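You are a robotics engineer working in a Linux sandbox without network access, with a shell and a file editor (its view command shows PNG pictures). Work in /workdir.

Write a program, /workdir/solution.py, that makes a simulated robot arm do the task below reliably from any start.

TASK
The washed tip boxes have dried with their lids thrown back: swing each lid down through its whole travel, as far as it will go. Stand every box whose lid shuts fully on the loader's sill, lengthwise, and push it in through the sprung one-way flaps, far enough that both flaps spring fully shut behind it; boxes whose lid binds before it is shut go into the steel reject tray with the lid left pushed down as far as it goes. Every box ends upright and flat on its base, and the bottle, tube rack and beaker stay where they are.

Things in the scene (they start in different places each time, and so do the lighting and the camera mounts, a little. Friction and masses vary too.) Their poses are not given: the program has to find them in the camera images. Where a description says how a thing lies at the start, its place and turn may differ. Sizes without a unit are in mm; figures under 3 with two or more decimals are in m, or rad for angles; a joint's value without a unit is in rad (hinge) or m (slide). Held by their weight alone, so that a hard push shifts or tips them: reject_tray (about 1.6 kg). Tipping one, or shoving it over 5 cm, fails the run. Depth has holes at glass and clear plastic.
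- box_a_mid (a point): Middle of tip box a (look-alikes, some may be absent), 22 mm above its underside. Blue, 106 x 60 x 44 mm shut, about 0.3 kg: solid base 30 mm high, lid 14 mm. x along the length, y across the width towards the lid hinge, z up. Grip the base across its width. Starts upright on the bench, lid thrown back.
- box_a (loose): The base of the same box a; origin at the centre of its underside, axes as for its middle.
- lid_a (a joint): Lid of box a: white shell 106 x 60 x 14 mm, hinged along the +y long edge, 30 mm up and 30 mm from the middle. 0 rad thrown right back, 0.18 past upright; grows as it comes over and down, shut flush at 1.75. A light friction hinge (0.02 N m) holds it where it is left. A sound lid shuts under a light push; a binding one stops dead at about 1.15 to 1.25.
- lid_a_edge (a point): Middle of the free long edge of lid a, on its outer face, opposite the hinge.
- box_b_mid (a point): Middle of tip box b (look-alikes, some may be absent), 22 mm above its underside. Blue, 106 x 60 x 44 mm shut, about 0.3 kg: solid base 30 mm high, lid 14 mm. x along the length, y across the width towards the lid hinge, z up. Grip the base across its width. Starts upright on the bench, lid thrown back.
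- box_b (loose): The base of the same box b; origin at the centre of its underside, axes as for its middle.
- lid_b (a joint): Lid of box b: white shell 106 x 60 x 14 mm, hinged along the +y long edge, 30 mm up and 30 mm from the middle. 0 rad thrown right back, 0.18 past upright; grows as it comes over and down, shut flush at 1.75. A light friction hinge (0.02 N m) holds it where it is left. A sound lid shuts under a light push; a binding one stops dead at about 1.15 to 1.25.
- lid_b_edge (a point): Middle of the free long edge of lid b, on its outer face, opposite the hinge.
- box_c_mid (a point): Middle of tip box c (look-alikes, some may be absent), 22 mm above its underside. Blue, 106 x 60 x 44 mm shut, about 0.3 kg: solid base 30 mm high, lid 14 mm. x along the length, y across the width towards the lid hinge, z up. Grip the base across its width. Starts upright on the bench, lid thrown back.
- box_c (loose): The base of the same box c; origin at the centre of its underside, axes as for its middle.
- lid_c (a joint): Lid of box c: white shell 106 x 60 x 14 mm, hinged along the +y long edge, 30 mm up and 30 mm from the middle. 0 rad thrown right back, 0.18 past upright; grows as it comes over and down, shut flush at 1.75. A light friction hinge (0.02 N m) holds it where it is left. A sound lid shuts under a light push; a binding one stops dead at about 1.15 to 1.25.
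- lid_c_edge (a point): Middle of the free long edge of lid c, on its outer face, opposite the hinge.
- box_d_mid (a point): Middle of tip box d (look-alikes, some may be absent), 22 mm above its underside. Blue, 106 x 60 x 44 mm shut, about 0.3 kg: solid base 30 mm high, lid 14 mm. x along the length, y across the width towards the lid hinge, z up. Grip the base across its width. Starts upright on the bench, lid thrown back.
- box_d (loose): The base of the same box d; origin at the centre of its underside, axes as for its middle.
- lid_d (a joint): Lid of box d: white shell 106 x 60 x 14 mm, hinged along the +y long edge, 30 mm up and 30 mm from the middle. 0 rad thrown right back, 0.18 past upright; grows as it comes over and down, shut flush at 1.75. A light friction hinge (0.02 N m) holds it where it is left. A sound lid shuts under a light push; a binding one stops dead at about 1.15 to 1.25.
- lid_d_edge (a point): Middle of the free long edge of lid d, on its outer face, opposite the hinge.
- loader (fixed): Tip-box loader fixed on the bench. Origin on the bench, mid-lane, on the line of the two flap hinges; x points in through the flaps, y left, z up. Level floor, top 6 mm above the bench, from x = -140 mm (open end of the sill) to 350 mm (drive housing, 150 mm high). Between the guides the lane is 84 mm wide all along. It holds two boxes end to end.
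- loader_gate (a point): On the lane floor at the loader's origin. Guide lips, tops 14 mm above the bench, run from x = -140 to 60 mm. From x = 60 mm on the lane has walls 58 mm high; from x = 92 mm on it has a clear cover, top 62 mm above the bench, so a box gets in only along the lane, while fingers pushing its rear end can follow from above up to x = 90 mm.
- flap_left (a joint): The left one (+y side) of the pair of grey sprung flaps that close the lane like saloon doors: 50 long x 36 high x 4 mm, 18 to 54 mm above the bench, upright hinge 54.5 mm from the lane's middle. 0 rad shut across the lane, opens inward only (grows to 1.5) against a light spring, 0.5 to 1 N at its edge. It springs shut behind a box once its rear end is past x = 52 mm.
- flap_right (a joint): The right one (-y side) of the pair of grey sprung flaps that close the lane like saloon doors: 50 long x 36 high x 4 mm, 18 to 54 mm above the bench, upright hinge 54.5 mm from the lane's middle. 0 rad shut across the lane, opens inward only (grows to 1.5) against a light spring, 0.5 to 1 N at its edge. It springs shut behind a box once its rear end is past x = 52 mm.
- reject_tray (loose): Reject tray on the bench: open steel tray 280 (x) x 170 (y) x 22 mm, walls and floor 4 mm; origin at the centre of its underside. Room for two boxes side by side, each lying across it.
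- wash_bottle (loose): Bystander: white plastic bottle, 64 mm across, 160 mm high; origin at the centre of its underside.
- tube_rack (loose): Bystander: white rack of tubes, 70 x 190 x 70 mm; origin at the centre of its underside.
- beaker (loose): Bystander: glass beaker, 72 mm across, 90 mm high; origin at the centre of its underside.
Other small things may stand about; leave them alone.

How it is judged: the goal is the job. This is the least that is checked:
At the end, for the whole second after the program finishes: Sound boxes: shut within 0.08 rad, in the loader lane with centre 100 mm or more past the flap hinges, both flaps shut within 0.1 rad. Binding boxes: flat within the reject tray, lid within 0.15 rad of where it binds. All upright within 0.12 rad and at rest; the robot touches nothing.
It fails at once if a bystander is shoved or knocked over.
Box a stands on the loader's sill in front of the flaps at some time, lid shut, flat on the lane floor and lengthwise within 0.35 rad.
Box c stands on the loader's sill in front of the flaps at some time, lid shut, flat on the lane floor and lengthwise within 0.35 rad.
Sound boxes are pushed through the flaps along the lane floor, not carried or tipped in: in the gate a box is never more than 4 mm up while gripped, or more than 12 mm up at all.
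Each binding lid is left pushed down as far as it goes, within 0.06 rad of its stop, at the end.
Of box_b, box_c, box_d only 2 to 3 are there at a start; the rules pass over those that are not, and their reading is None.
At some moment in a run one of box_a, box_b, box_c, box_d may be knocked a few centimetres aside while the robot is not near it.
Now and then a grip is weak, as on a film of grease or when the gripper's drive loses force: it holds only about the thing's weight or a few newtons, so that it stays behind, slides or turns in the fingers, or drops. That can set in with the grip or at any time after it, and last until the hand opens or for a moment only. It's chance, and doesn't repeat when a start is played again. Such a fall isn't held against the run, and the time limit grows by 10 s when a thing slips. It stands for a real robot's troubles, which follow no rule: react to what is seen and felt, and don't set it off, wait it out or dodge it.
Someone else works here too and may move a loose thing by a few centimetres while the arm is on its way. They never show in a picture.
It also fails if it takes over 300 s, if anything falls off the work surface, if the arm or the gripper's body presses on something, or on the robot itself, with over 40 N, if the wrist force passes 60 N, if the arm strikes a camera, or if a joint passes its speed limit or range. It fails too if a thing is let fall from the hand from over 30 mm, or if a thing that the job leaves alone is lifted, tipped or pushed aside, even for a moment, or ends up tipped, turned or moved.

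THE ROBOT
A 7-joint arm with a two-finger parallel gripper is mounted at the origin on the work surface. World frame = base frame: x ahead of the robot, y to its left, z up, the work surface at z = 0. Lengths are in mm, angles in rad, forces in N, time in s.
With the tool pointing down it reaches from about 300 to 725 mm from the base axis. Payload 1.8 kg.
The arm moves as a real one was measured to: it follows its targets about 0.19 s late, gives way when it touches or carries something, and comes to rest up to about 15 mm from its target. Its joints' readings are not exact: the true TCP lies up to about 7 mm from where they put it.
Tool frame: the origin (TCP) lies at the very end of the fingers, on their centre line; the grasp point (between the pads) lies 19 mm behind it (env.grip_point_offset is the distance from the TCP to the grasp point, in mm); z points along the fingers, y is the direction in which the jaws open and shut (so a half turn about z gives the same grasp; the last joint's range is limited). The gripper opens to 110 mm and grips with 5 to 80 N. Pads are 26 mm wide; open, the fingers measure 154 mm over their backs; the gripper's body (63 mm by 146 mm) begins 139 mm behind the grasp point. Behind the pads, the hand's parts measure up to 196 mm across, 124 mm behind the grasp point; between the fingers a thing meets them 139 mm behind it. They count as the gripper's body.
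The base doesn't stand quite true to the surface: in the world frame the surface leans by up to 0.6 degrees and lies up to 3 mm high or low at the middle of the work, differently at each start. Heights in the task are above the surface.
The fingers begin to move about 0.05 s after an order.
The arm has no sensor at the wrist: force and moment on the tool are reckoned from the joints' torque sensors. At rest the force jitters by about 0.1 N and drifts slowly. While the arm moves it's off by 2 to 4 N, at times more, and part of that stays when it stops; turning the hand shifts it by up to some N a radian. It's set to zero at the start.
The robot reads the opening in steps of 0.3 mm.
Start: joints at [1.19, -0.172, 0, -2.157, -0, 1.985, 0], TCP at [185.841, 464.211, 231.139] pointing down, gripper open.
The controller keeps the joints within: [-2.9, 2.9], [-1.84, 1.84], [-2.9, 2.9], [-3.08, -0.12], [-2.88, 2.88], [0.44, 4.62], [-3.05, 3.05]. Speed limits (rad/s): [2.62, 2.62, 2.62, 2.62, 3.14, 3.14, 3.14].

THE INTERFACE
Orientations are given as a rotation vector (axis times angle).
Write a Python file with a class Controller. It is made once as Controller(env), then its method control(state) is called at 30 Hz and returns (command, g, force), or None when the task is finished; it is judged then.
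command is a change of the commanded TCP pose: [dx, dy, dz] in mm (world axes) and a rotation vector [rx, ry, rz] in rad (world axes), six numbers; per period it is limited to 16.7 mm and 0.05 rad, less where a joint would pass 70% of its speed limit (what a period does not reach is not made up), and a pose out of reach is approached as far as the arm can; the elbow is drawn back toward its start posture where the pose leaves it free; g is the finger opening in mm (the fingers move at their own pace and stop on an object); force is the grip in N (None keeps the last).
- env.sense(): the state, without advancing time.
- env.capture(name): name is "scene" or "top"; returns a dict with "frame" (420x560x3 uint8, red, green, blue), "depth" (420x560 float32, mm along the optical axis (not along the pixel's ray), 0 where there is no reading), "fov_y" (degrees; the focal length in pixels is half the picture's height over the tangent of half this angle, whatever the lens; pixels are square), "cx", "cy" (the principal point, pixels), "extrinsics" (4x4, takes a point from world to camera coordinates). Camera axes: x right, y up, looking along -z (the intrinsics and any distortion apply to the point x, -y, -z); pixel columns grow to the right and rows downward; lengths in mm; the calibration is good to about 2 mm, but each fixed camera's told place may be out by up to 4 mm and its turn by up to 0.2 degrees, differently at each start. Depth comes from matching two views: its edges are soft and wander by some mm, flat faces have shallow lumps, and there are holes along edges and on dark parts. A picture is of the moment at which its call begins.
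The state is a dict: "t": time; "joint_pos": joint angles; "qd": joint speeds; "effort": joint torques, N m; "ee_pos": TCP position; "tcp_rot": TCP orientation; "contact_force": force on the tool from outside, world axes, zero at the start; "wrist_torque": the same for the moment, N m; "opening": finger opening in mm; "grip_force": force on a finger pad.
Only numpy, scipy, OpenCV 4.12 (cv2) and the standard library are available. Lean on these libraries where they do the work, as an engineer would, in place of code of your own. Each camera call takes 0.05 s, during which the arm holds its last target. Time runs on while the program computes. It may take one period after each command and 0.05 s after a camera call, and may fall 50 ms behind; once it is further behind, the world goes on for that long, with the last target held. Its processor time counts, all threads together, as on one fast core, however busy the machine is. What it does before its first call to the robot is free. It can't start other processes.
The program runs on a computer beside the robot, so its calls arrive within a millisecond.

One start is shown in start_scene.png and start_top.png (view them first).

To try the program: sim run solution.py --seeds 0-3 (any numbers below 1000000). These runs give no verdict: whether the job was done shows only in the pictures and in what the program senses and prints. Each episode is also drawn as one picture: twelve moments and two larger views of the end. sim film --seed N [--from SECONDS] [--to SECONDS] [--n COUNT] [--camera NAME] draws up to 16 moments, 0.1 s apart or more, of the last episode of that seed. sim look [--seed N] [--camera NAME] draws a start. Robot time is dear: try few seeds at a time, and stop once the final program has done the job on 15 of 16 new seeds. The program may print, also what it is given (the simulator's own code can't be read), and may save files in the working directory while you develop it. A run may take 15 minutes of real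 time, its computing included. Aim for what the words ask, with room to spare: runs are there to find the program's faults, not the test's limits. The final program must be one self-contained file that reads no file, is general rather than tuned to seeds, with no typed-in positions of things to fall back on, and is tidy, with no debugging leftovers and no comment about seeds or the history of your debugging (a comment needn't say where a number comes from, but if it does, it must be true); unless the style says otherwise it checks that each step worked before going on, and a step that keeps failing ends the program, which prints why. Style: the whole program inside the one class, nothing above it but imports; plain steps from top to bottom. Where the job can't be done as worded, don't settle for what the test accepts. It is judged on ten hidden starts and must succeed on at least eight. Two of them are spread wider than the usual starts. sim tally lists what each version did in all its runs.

```bash
cd /workdir; ls -la; sim --help; nproc; python3 -c "import numpy,scipy,cv2;print(numpy.__version__,scipy.__version__)"; python3 -c "import matplotlib"
```

View /workdir/start_scene.png

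View /workdir/start_top.png

```text
total 648
drwxr-xr-x  3 agent agent   4096 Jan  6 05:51 .
drwxr-xr-x 23 root  root    4096 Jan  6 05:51 ..
drwxr-xr-x  2 agent agent   4096 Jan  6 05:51 pics
-rw-r--r--  1 agent agent 336611 Jan  1  1970 start_scene.png
-rw-r--r--  1 agent agent 311142 Jan  1  1970 start_top.png
usage: sim [-h] {run,look,film,tally} ...

positional arguments:
  {run,look,film,tally}

options:
  -h, --help            show this help message and exit
4
2.3.5 1.16.1
Traceback (most recent call last):
  File "<string>", line 1, in <module>
    import matplotlib
ModuleNotFoundError: No module named 'matplotlib'
```

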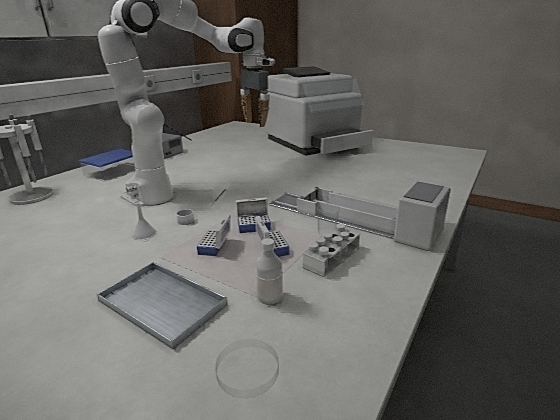

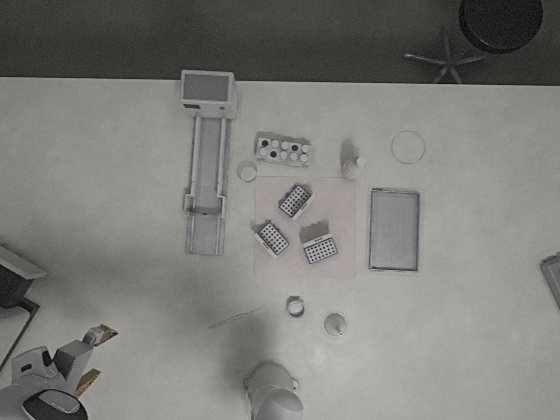

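```bash
cd /workdir; for c in run look film tally; do sim $c --help; done; for s in 0 1 2 3 4 5; do sim look --seed $s --camera top; done; ls pics
```

```text
usage: sim run [-h] [--seeds SEEDS] [--film] program

positional arguments:
  program

options:
  -h, --help     show this help message and exit
  --seeds SEEDS
  --film
usage: sim look [-h] [--seed SEED] [--camera CAMERA]

options:
  -h, --help       show this help message and exit
  --seed SEED
  --camera CAMERA
usage: sim film [-h] [--seed SEED] [--from START] [--to STOP] [--n N]
                [--camera CAMERA]

options:
  -h, --help       show this help message and exit
  --seed SEED
  --from START
  --to STOP
  --n N
  --camera CAMERA
usage: sim tally [-h] [program]

positional arguments:
  program

options:
  -h, --help  show this help message and exit
picture: /workdir/pics/look_1.png
picture: /workdir/pics/look_2.png
picture: /workdir/pics/look_3.png
picture: /workdir/pics/look_4.png
picture: /workdir/pics/look_5.png
picture: /workdir/pics/look_6.png
look_1.png
look_2.png
look_3.png
look_4.png
look_5.png
look_6.png
```

```bash
cd /workdir; mkdir -p data; cat > grab.py <<'E'
import numpy as np, pickle, time, os
class Controller:
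    def __init__(s, env):
        s.env=env
    def control(s, st):
        d={'st':st,'top':[s.env.capture('top') for i in range(4)],'scene':[s.env.capture('scene') for i in range(4)]}
        n=len(os.listdir('/workdir/data'))
        pickle.dump(d,open('/workdir/data/g%d_%d.pkl'%(n,os.getpid()),'wb'))
        print(n,os.getpid(),st, [a for a in dir(s.env) if a[0]!='_'])
        for k in('top','scene'): print({a:b for a,b in d[k][0].items() if a not in('frame','depth')})
        return None
E
time sim run grab.py --seeds 0-1; ls data
python3 -c "
import cv2,numpy as np
im=[cv2.imread('pics/look_%d.png'%i) for i in range(1,7)];print(im[0].shape)
cv2.imwrite('m.png',np.vstack([np.hstack(im[:3]),np.hstack(im[3:])]))"
```

View /workdir/m.png

```text
seed 0: ran (1.7 s)
  peaks (forces smoothed over 0.04 s; joint_speed as a share of its limit): {'wrist_N': 0.04, 'joint_speed': 0.0}
  printed:
    0 1193 {'t': 0.0, 'joint_pos': array([ 1.18997595e+00, -1.72175566e-01,  4.58496918e-05, -2.15832790e+00,
           -1.15098068e-07,  1.98510640e+00,  4.49798065e-05]), 'qd': array([-0.00067902, -0.00031712, -0.00078033,  0.00030843,  0.00030407,
            0.00085474, -0.0001663 ]), 'effort': array([ -0.07105683, -27.0830978 ,  -0.23377541,  25.25396227,
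             0.73888179,   2.66181157,   0.06835622]), 'ee_pos': array([185.60399736, 463.64624406, 230.60551819]), 'tcp_rot': array([ 2.60123497e+00,  1.76052674e+00, -1.35331897e-03]), 'contact_force': array([0., 0., 0.]), 'wrist_torque': array([-0.00253442, -0.00163936, -0.00381217]), 'grip_force': 0.0, 'opening': 110.36599999999999} ['Unreachable', 'capture', 'grip_point_offset', 'sense']
    {'fov_y': 63.14575879955258, 'cx': 278.2000164210104, 'cy': 207.6693475778798, 'extrinsics': array([[-5.92888181e-03, -9.99976994e-01, -3.29553989e-03,
            -2.78625533e+01],
           [ 9.96533362e-01, -6.18188224e-03,  8.29640996e-02,
            -6.14942530e+02],
           [-8.29825636e-02, -2.79223111e-03,  9.96547087e-01,
            -1.17335404e+03],
           [ 0.00000000e+00,  0.00000000e+00,  0.00000000e+00,
             1.00000000e+00]])}
    {'fov_y': 59.901800873363335, 'cx': 276.1631328157588, 'cy': 206.44749093903332, 'extrinsics': array([[ 8.48750069e-01,  5.28778947e-01,  4.01817018e-03,
            -5.00228724e+02],
           [-2.47646234e-01,  3.90763363e-01,  8.86552501e-01,
             8.67834672e+01],
           [ 4.67220144e-01, -7.53456581e-01,  4.62610546e-01,
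            -1.46974804e+03],
           [ 0.00000000e+00,  0.00000000e+00,  0.00000000e+00,
             1.00000000e+00]])}
seed 1: ran (1.7 s)
  peaks (forces smoothed over 0.04 s; joint_speed as a share of its limit): {'wrist_N': 0.05, 'joint_speed': 0.0}
  printed:
    1 1192 {'t': 0.0, 'joint_pos': array([ 1.19000486e+00, -1.72130054e-01,  5.36825693e-06, -2.15834219e+00,
            8.18650531e-06,  1.98518777e+00, -1.22504812e-05]), 'qd': array([-0.0005167 , -0.00017769,  0.00047169,  0.00059259,  0.000449  ,
            0.00019351,  0.00025425]), 'effort': array([ -0.21683053, -26.81783468,  -0.40244006,  25.3215333 ,
             0.74195765,   2.69245389,   0.06788198]), 'ee_pos': array([185.61277239, 463.66166285, 230.5831714 ]), 'tcp_rot': array([ 2.60121720e+00,  1.76059610e+00, -1.33809598e-03]), 'contact_force': array([0., 0., 0.]), 'wrist_torque': array([ 0.00376188, -0.00860702,  0.00254647]), 'grip_force': 0.0, 'opening': 110.36599999999999} ['Unreachable', 'capture', 'grip_point_offset', 'sense']
    {'fov_y': 63.14575879955258, 'cx': 278.2000164210104, 'cy': 207.6693475778798, 'extrinsics': array([[-2.01957576e-02, -9.99795898e-01, -5.41094295e-04,
            -6.66876484e+00],
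           [ 9.96225483e-01, -2.01693281e-02,  8.44273942e-02,
            -6.13509992e+02],
           [-8.44210760e-02,  1.16602326e-03,  9.96429487e-01,
            -1.19340003e+03],
           [ 0.00000000e+00,  0.00000000e+00,  0.00000000e+00,
             1.00000000e+00]])}
    {'fov_y': 59.901800873363335, 'cx': 276.1631328157588, 'cy': 206.44749093903332, 'extrinsics': array([[ 8.53578241e-01,  5.20964657e-01,  1.10274098e-04,
            -5.06212875e+02],
           [-2.24181024e-01,  3.67119902e-01,  9.02754588e-01,
             7.24786290e+01],
           [ 4.70262751e-01, -7.70596395e-01,  4.30155950e-01,
            -1.46926443e+03],
           [ 0.00000000e+00,  0.00000000e+00,  0.00000000e+00,
             1.00000000e+00]])}
2 run
g0_1193.pkl
g1_1192.pkl
(420, 560, 3)

real	0m5.218s
user	0m0.039s
sys	0m0.004s
```

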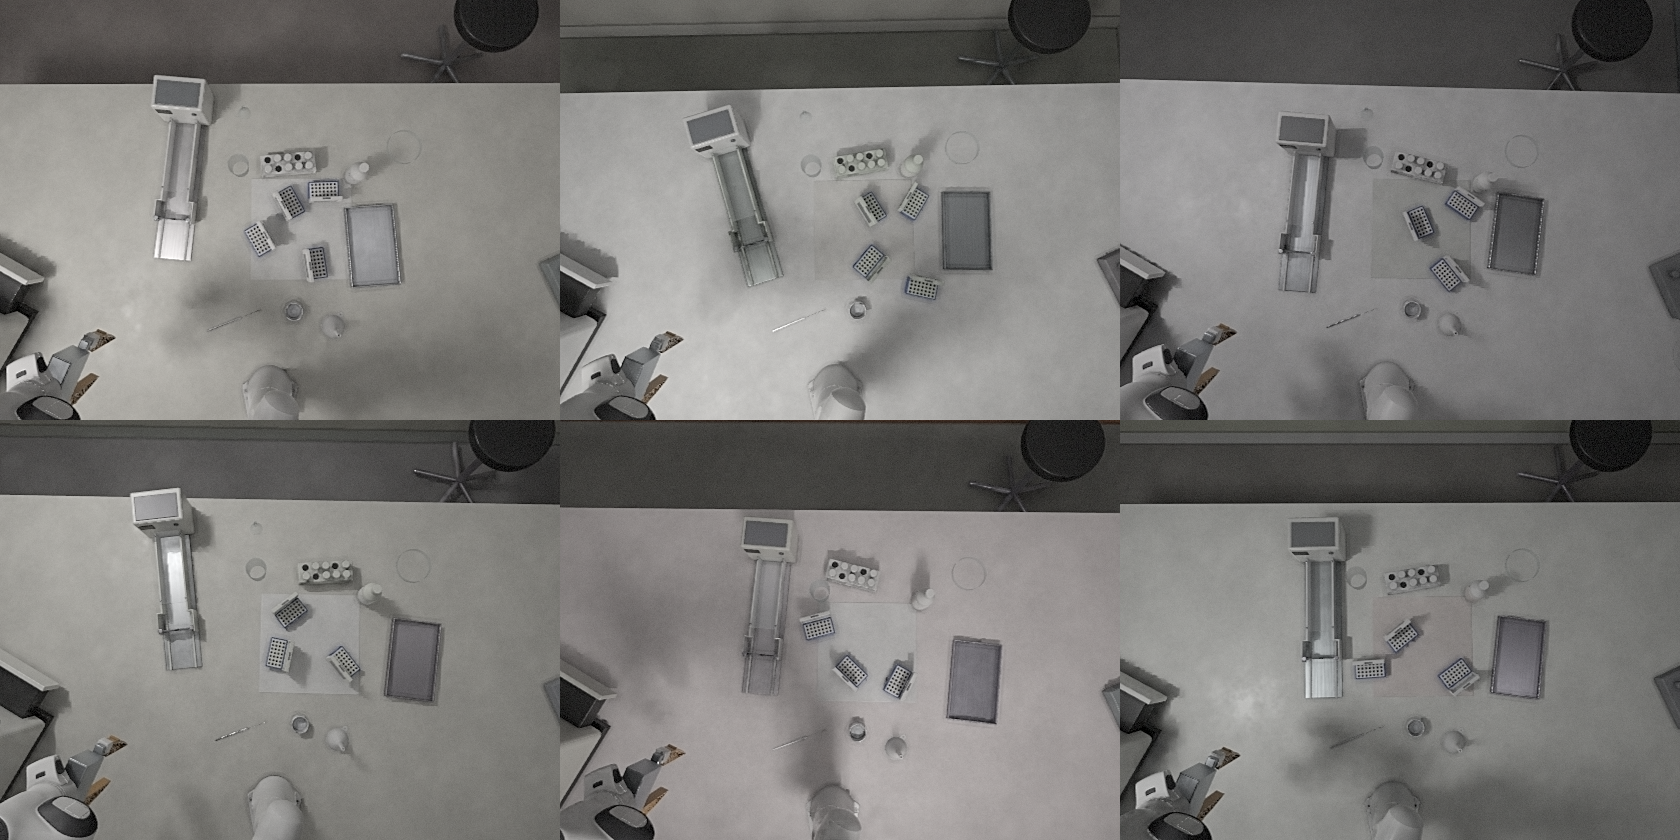

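```bash
cd /workdir; for s in 2 3 4 5 6 7 8 9 10 11 12 13 14 15; do sim run grab.py --seeds $s >/dev/null; done; ls data
cat > vis.py <<'E'
import numpy as np,cv2,pickle,glob
def load(i): return pickle.load(open(glob.glob('data/g%d_*'%i)[0],'rb'))
def cloud(c,depth=None):
    d=c['depth'] if depth is None else depth
    f=210/np.tan(np.radians(c['fov_y'])/2)
    v,u=np.mgrid[:420,:560]
    P=np.stack([(u-c['cx'])/f*d,-(v-c['cy'])/f*d,-d],-1)
    E=np.linalg.inv(c['extrinsics'])
    return P@E[:3,:3].T+E[:3,3]
def avg(cs):
    D=np.stack([c['depth'] for c in cs]);n=(D>0).sum(0)
    return np.mean([c['frame'] for c in cs],0).astype(np.uint8),D.sum(0)/np.maximum(n,1)
if __name__=='__main__':
    d=load(0)
    rows=[]
    for k,sl in(('top',np.s_[60:300,140:420]),('scene',np.s_[130:370,130:410])):
        fr,dep=avg(d[k]);P=cloud(d[k][0],dep)
        h=cv2.applyColorMap(np.clip((P[...,2]+10)*2.4,0,255).astype(np.uint8),cv2.COLORMAP_TURBO);h[dep==0]=0
        rows.append(cv2.resize(np.hstack([fr[...,::-1][sl],h[sl]]),None,fx=3.5,fy=3.5,interpolation=cv2.INTER_NEAREST))
        print(np.std((d[k][0]['depth']-d[k][1]['depth'])[300:330,350:400]),P[280:300,200:230,2].std())
    cv2.imwrite('m.png',np.vstack(rows))
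E
python3 vis.py
```

View /workdir/m.png

```text
g0_1193.pkl
g10_4730.pkl
g11_5082.pkl
g12_5434.pkl
g13_5786.pkl
g14_6138.pkl
g15_6490.pkl
g1_1192.pkl
g2_1914.pkl
g3_2266.pkl
g4_2618.pkl
g5_2970.pkl
g6_3322.pkl
g7_3674.pkl
g8_4026.pkl
g9_4378.pkl
97.316925 1.319594343389976
71.445625 5.381891143244696
```

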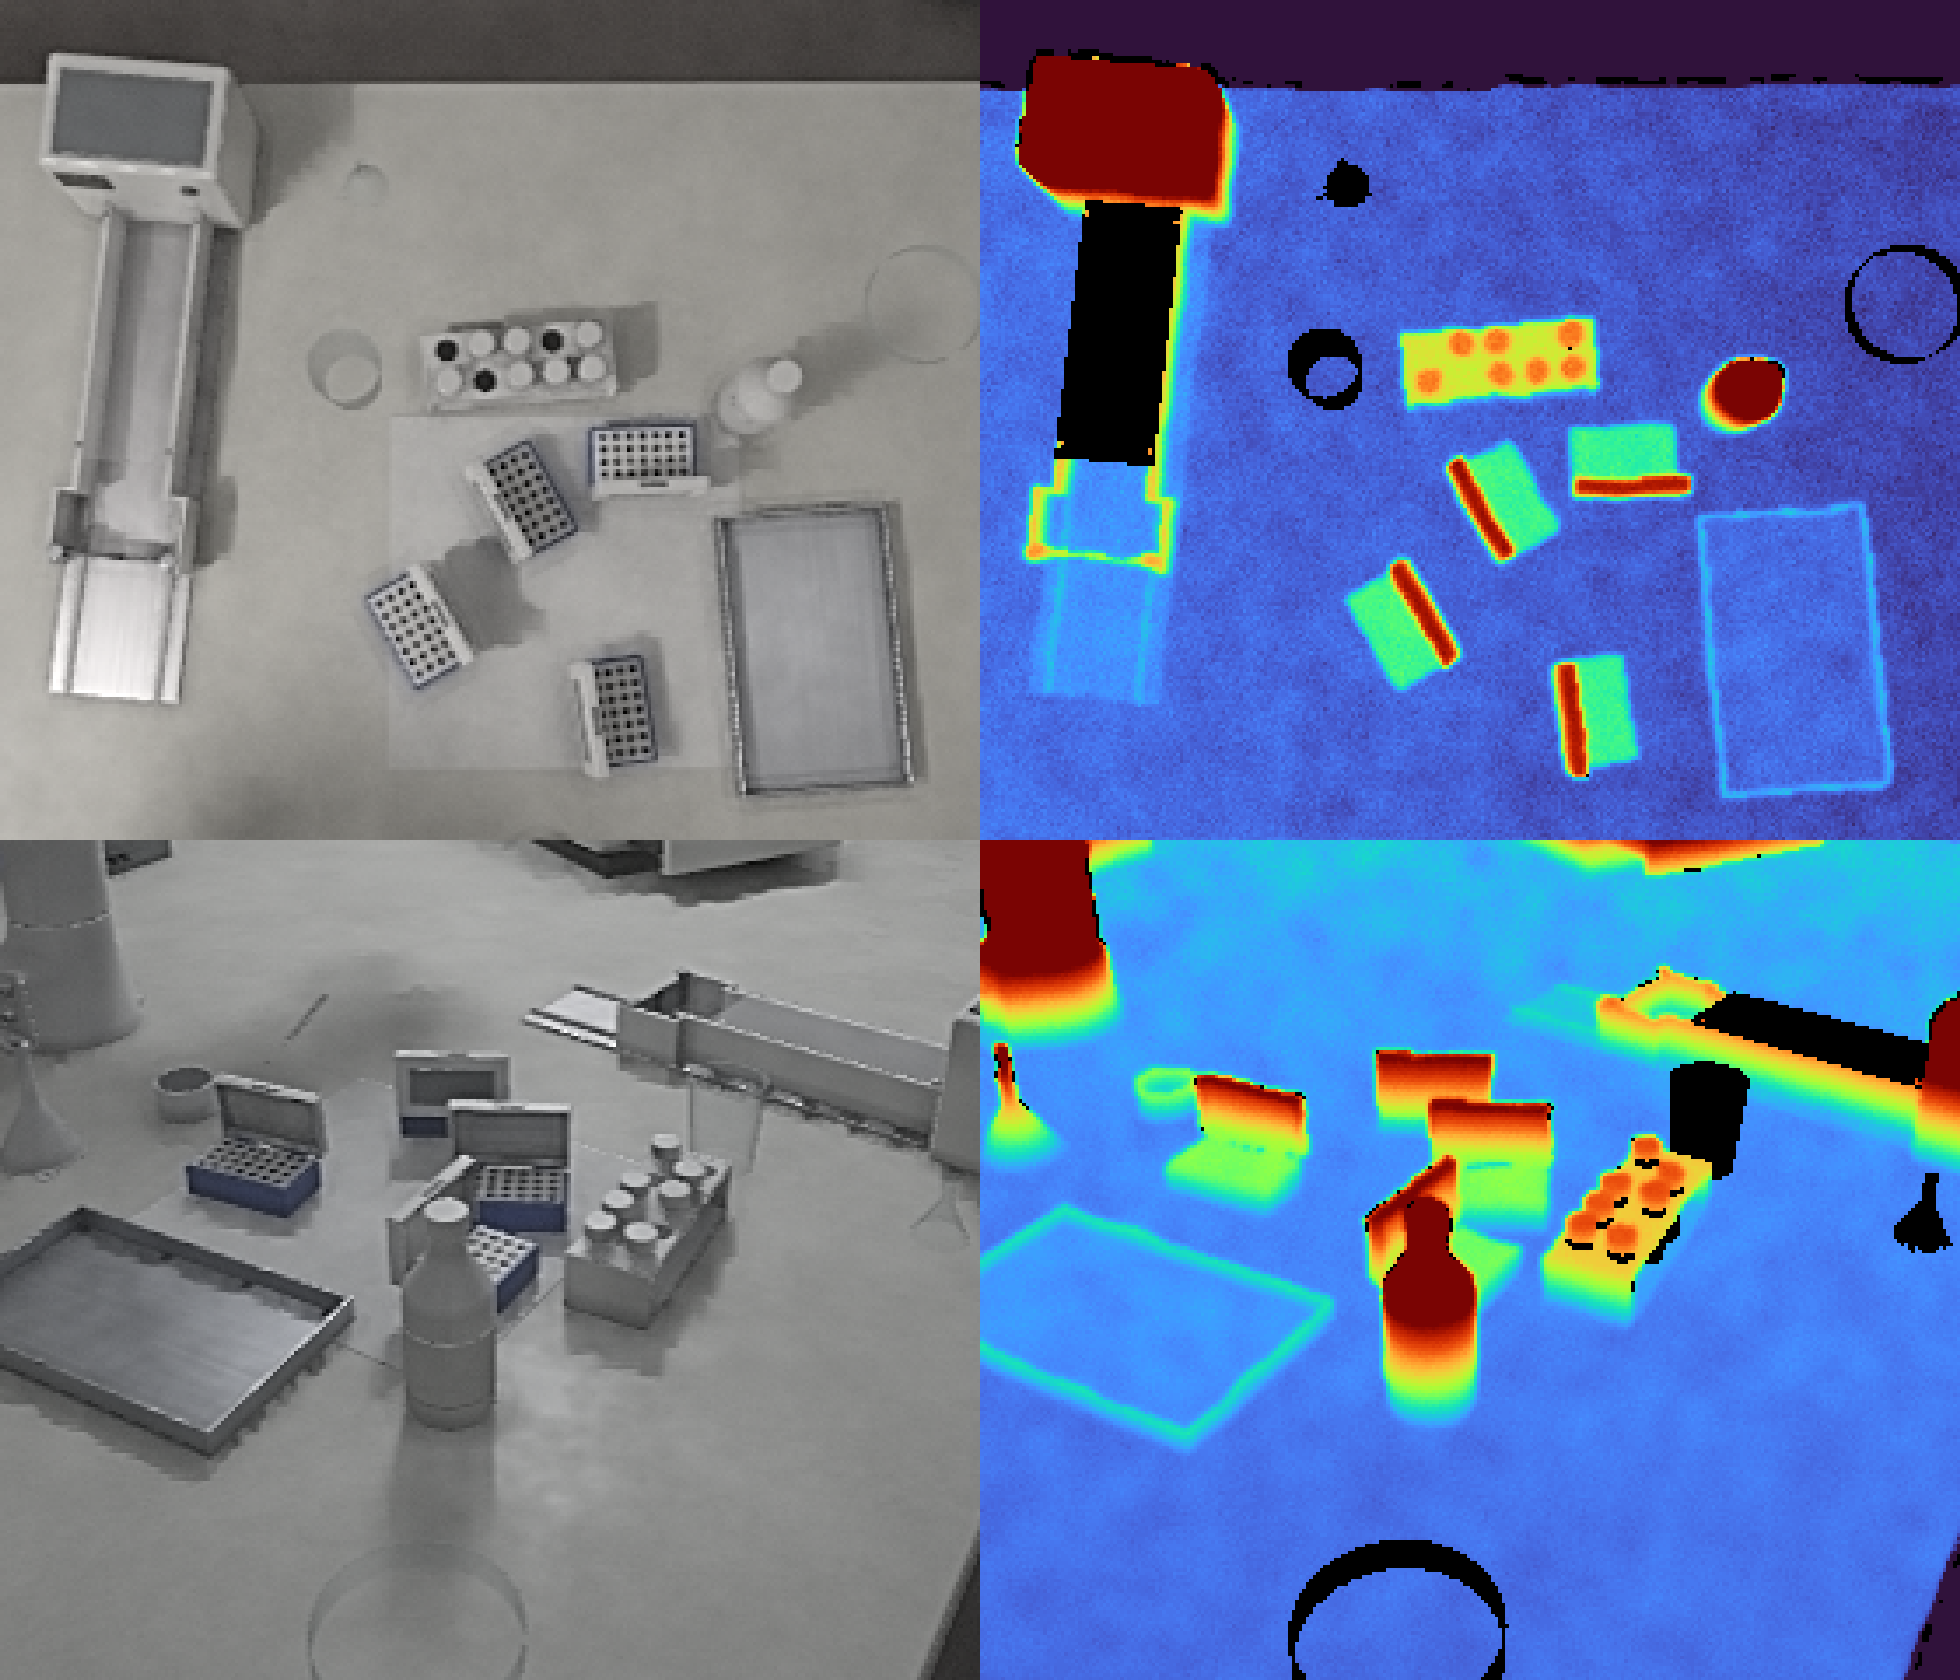

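```bash
cd /workdir; cat > v2.py <<'E'
from vis import *
rows=[]
for i in range(16):
    d=load(i);r=[]
    for k in('top','scene'):
        fr,dep=avg(d[k]);P=cloud(d[k][0],dep)
        m=(dep>0)&(abs(P[...,2])<25)&(P[...,0]>200)&(P[...,0]<850)&(abs(P[...,1])<500)
        Q=P[m];A=np.c_[Q[:,0]-500,Q[:,1],np.ones(len(Q))];w=np.ones(len(Q),bool)
        for t in(10,5,3,3):
            c=np.linalg.lstsq(A[w],Q[w,2],rcond=None)[0];w=abs(A@c-Q[:,2])<t
        print(i,k,np.round(np.degrees(c[:2]),2),round(c[2],1),np.round(np.linalg.inv(d[k][0]['extrinsics'])[:3,3]),end='   ')
        H=P[...,2]-(c[0]*(P[...,0]-500)+c[1]*P[...,1]+c[2])
        h=cv2.applyColorMap(np.clip((H+10)*12.7,0,255).astype(np.uint8),cv2.COLORMAP_TURBO);h[dep==0]=0
        r.append(h)
    print()
    if i<3: rows.append(np.vstack(r))
cv2.imwrite('m.png',np.hstack(rows))
d=load(0)
a=avg(d['top'])[0][300:420,0:160,::-1];b=avg(d['scene'])[0][20:140,180:340,::-1]
cv2.imwrite('m2.png',cv2.resize(np.hstack([a,b]),None,fx=6,fy=6,interpolation=cv2.INTER_CUBIC))
E
python3 v2.py
```

View /workdir/m.png

View /workdir/m2.png

```text
0 top [-0.03  0.34] 1.8 [ 515.  -35. 1220.]   0 scene [-0.27  0.45] 9.4 [1133. -877.  605.]   
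1 top [-0.54  0.14] -0.1 [ 510.  -18. 1241.]   1 scene [-0.47  0.01] -1.3 [1139. -895.  567.]   
2 top [0.27 0.36] 2.6 [ 508.   -9. 1243.]   2 scene [0.03 0.51] -0.6 [1152. -873.  589.]   
3 top [0.59 0.03] -4.8 [ 511.  -21. 1241.]   3 scene [0.56 0.05] -5.6 [1145. -886.  597.]   
4 top [-0.43 -0.16] 2.5 [ 508.  -29. 1248.]   4 scene [-0.49 -0.07] 6.6 [1152. -858.  595.]   
5 top [-0.03  0.47] -2.4 [ 509.  -16. 1231.]   5 scene [-0.18  0.35] -1.1 [1138. -892.  585.]   
6 top [-0.34 -0.15] 2.1 [ 546.  -34. 1235.]   6 scene [-0.34  0.07] 3.6 [1138. -882.  597.]   
7 top [0.39 0.38] -1.6 [ 492.  -37. 1225.]   7 scene [0.06 0.42] 2.4 [1125. -897.  566.]   
8 top [-0.22 -0.06] 2.2 [ 535.   -7. 1234.]   8 scene [-0.2  -0.24] -6.3 [1167. -875.  568.]   
9 top [-0.33 -0.28] 1.9 [ 516.  -15. 1244.]   9 scene [-0.44 -0.08] 1.8 [1145. -865.  579.]   
10 top [-0.45  0.3 ] 1.8 [ 544.  -31. 1252.]   10 scene [-0.33  0.17] 2.9 [1140. -873.  586.]   
11 top [ 0.08 -0.26] 1.5 [ 502.  -22. 1247.]   11 scene [-0.01 -0.26] -3.7 [1125. -856.  596.]   
12 top [ 0.46 -0.19] 0.5 [ 512.   -5. 1234.]   12 scene [ 0.52 -0.39] -4.8 [1136. -866.  614.]   
13 top [-0.23  0.07] 0.5 [ 541.  -25. 1246.]   13 scene [-0.31  0.03] -0.8 [1161. -875.  592.]   
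14 top [ 0.27 -0.3 ] 1.1 [ 525.  -15. 1236.]   14 scene [ 0.34 -0.03] 2.8 [1149. -883.  593.]   
15 top [0.02 0.46] 1.9 [ 503.  -23. 1241.]   15 scene [0.08 0.48] -1.9 [1134. -903.  573.]
```

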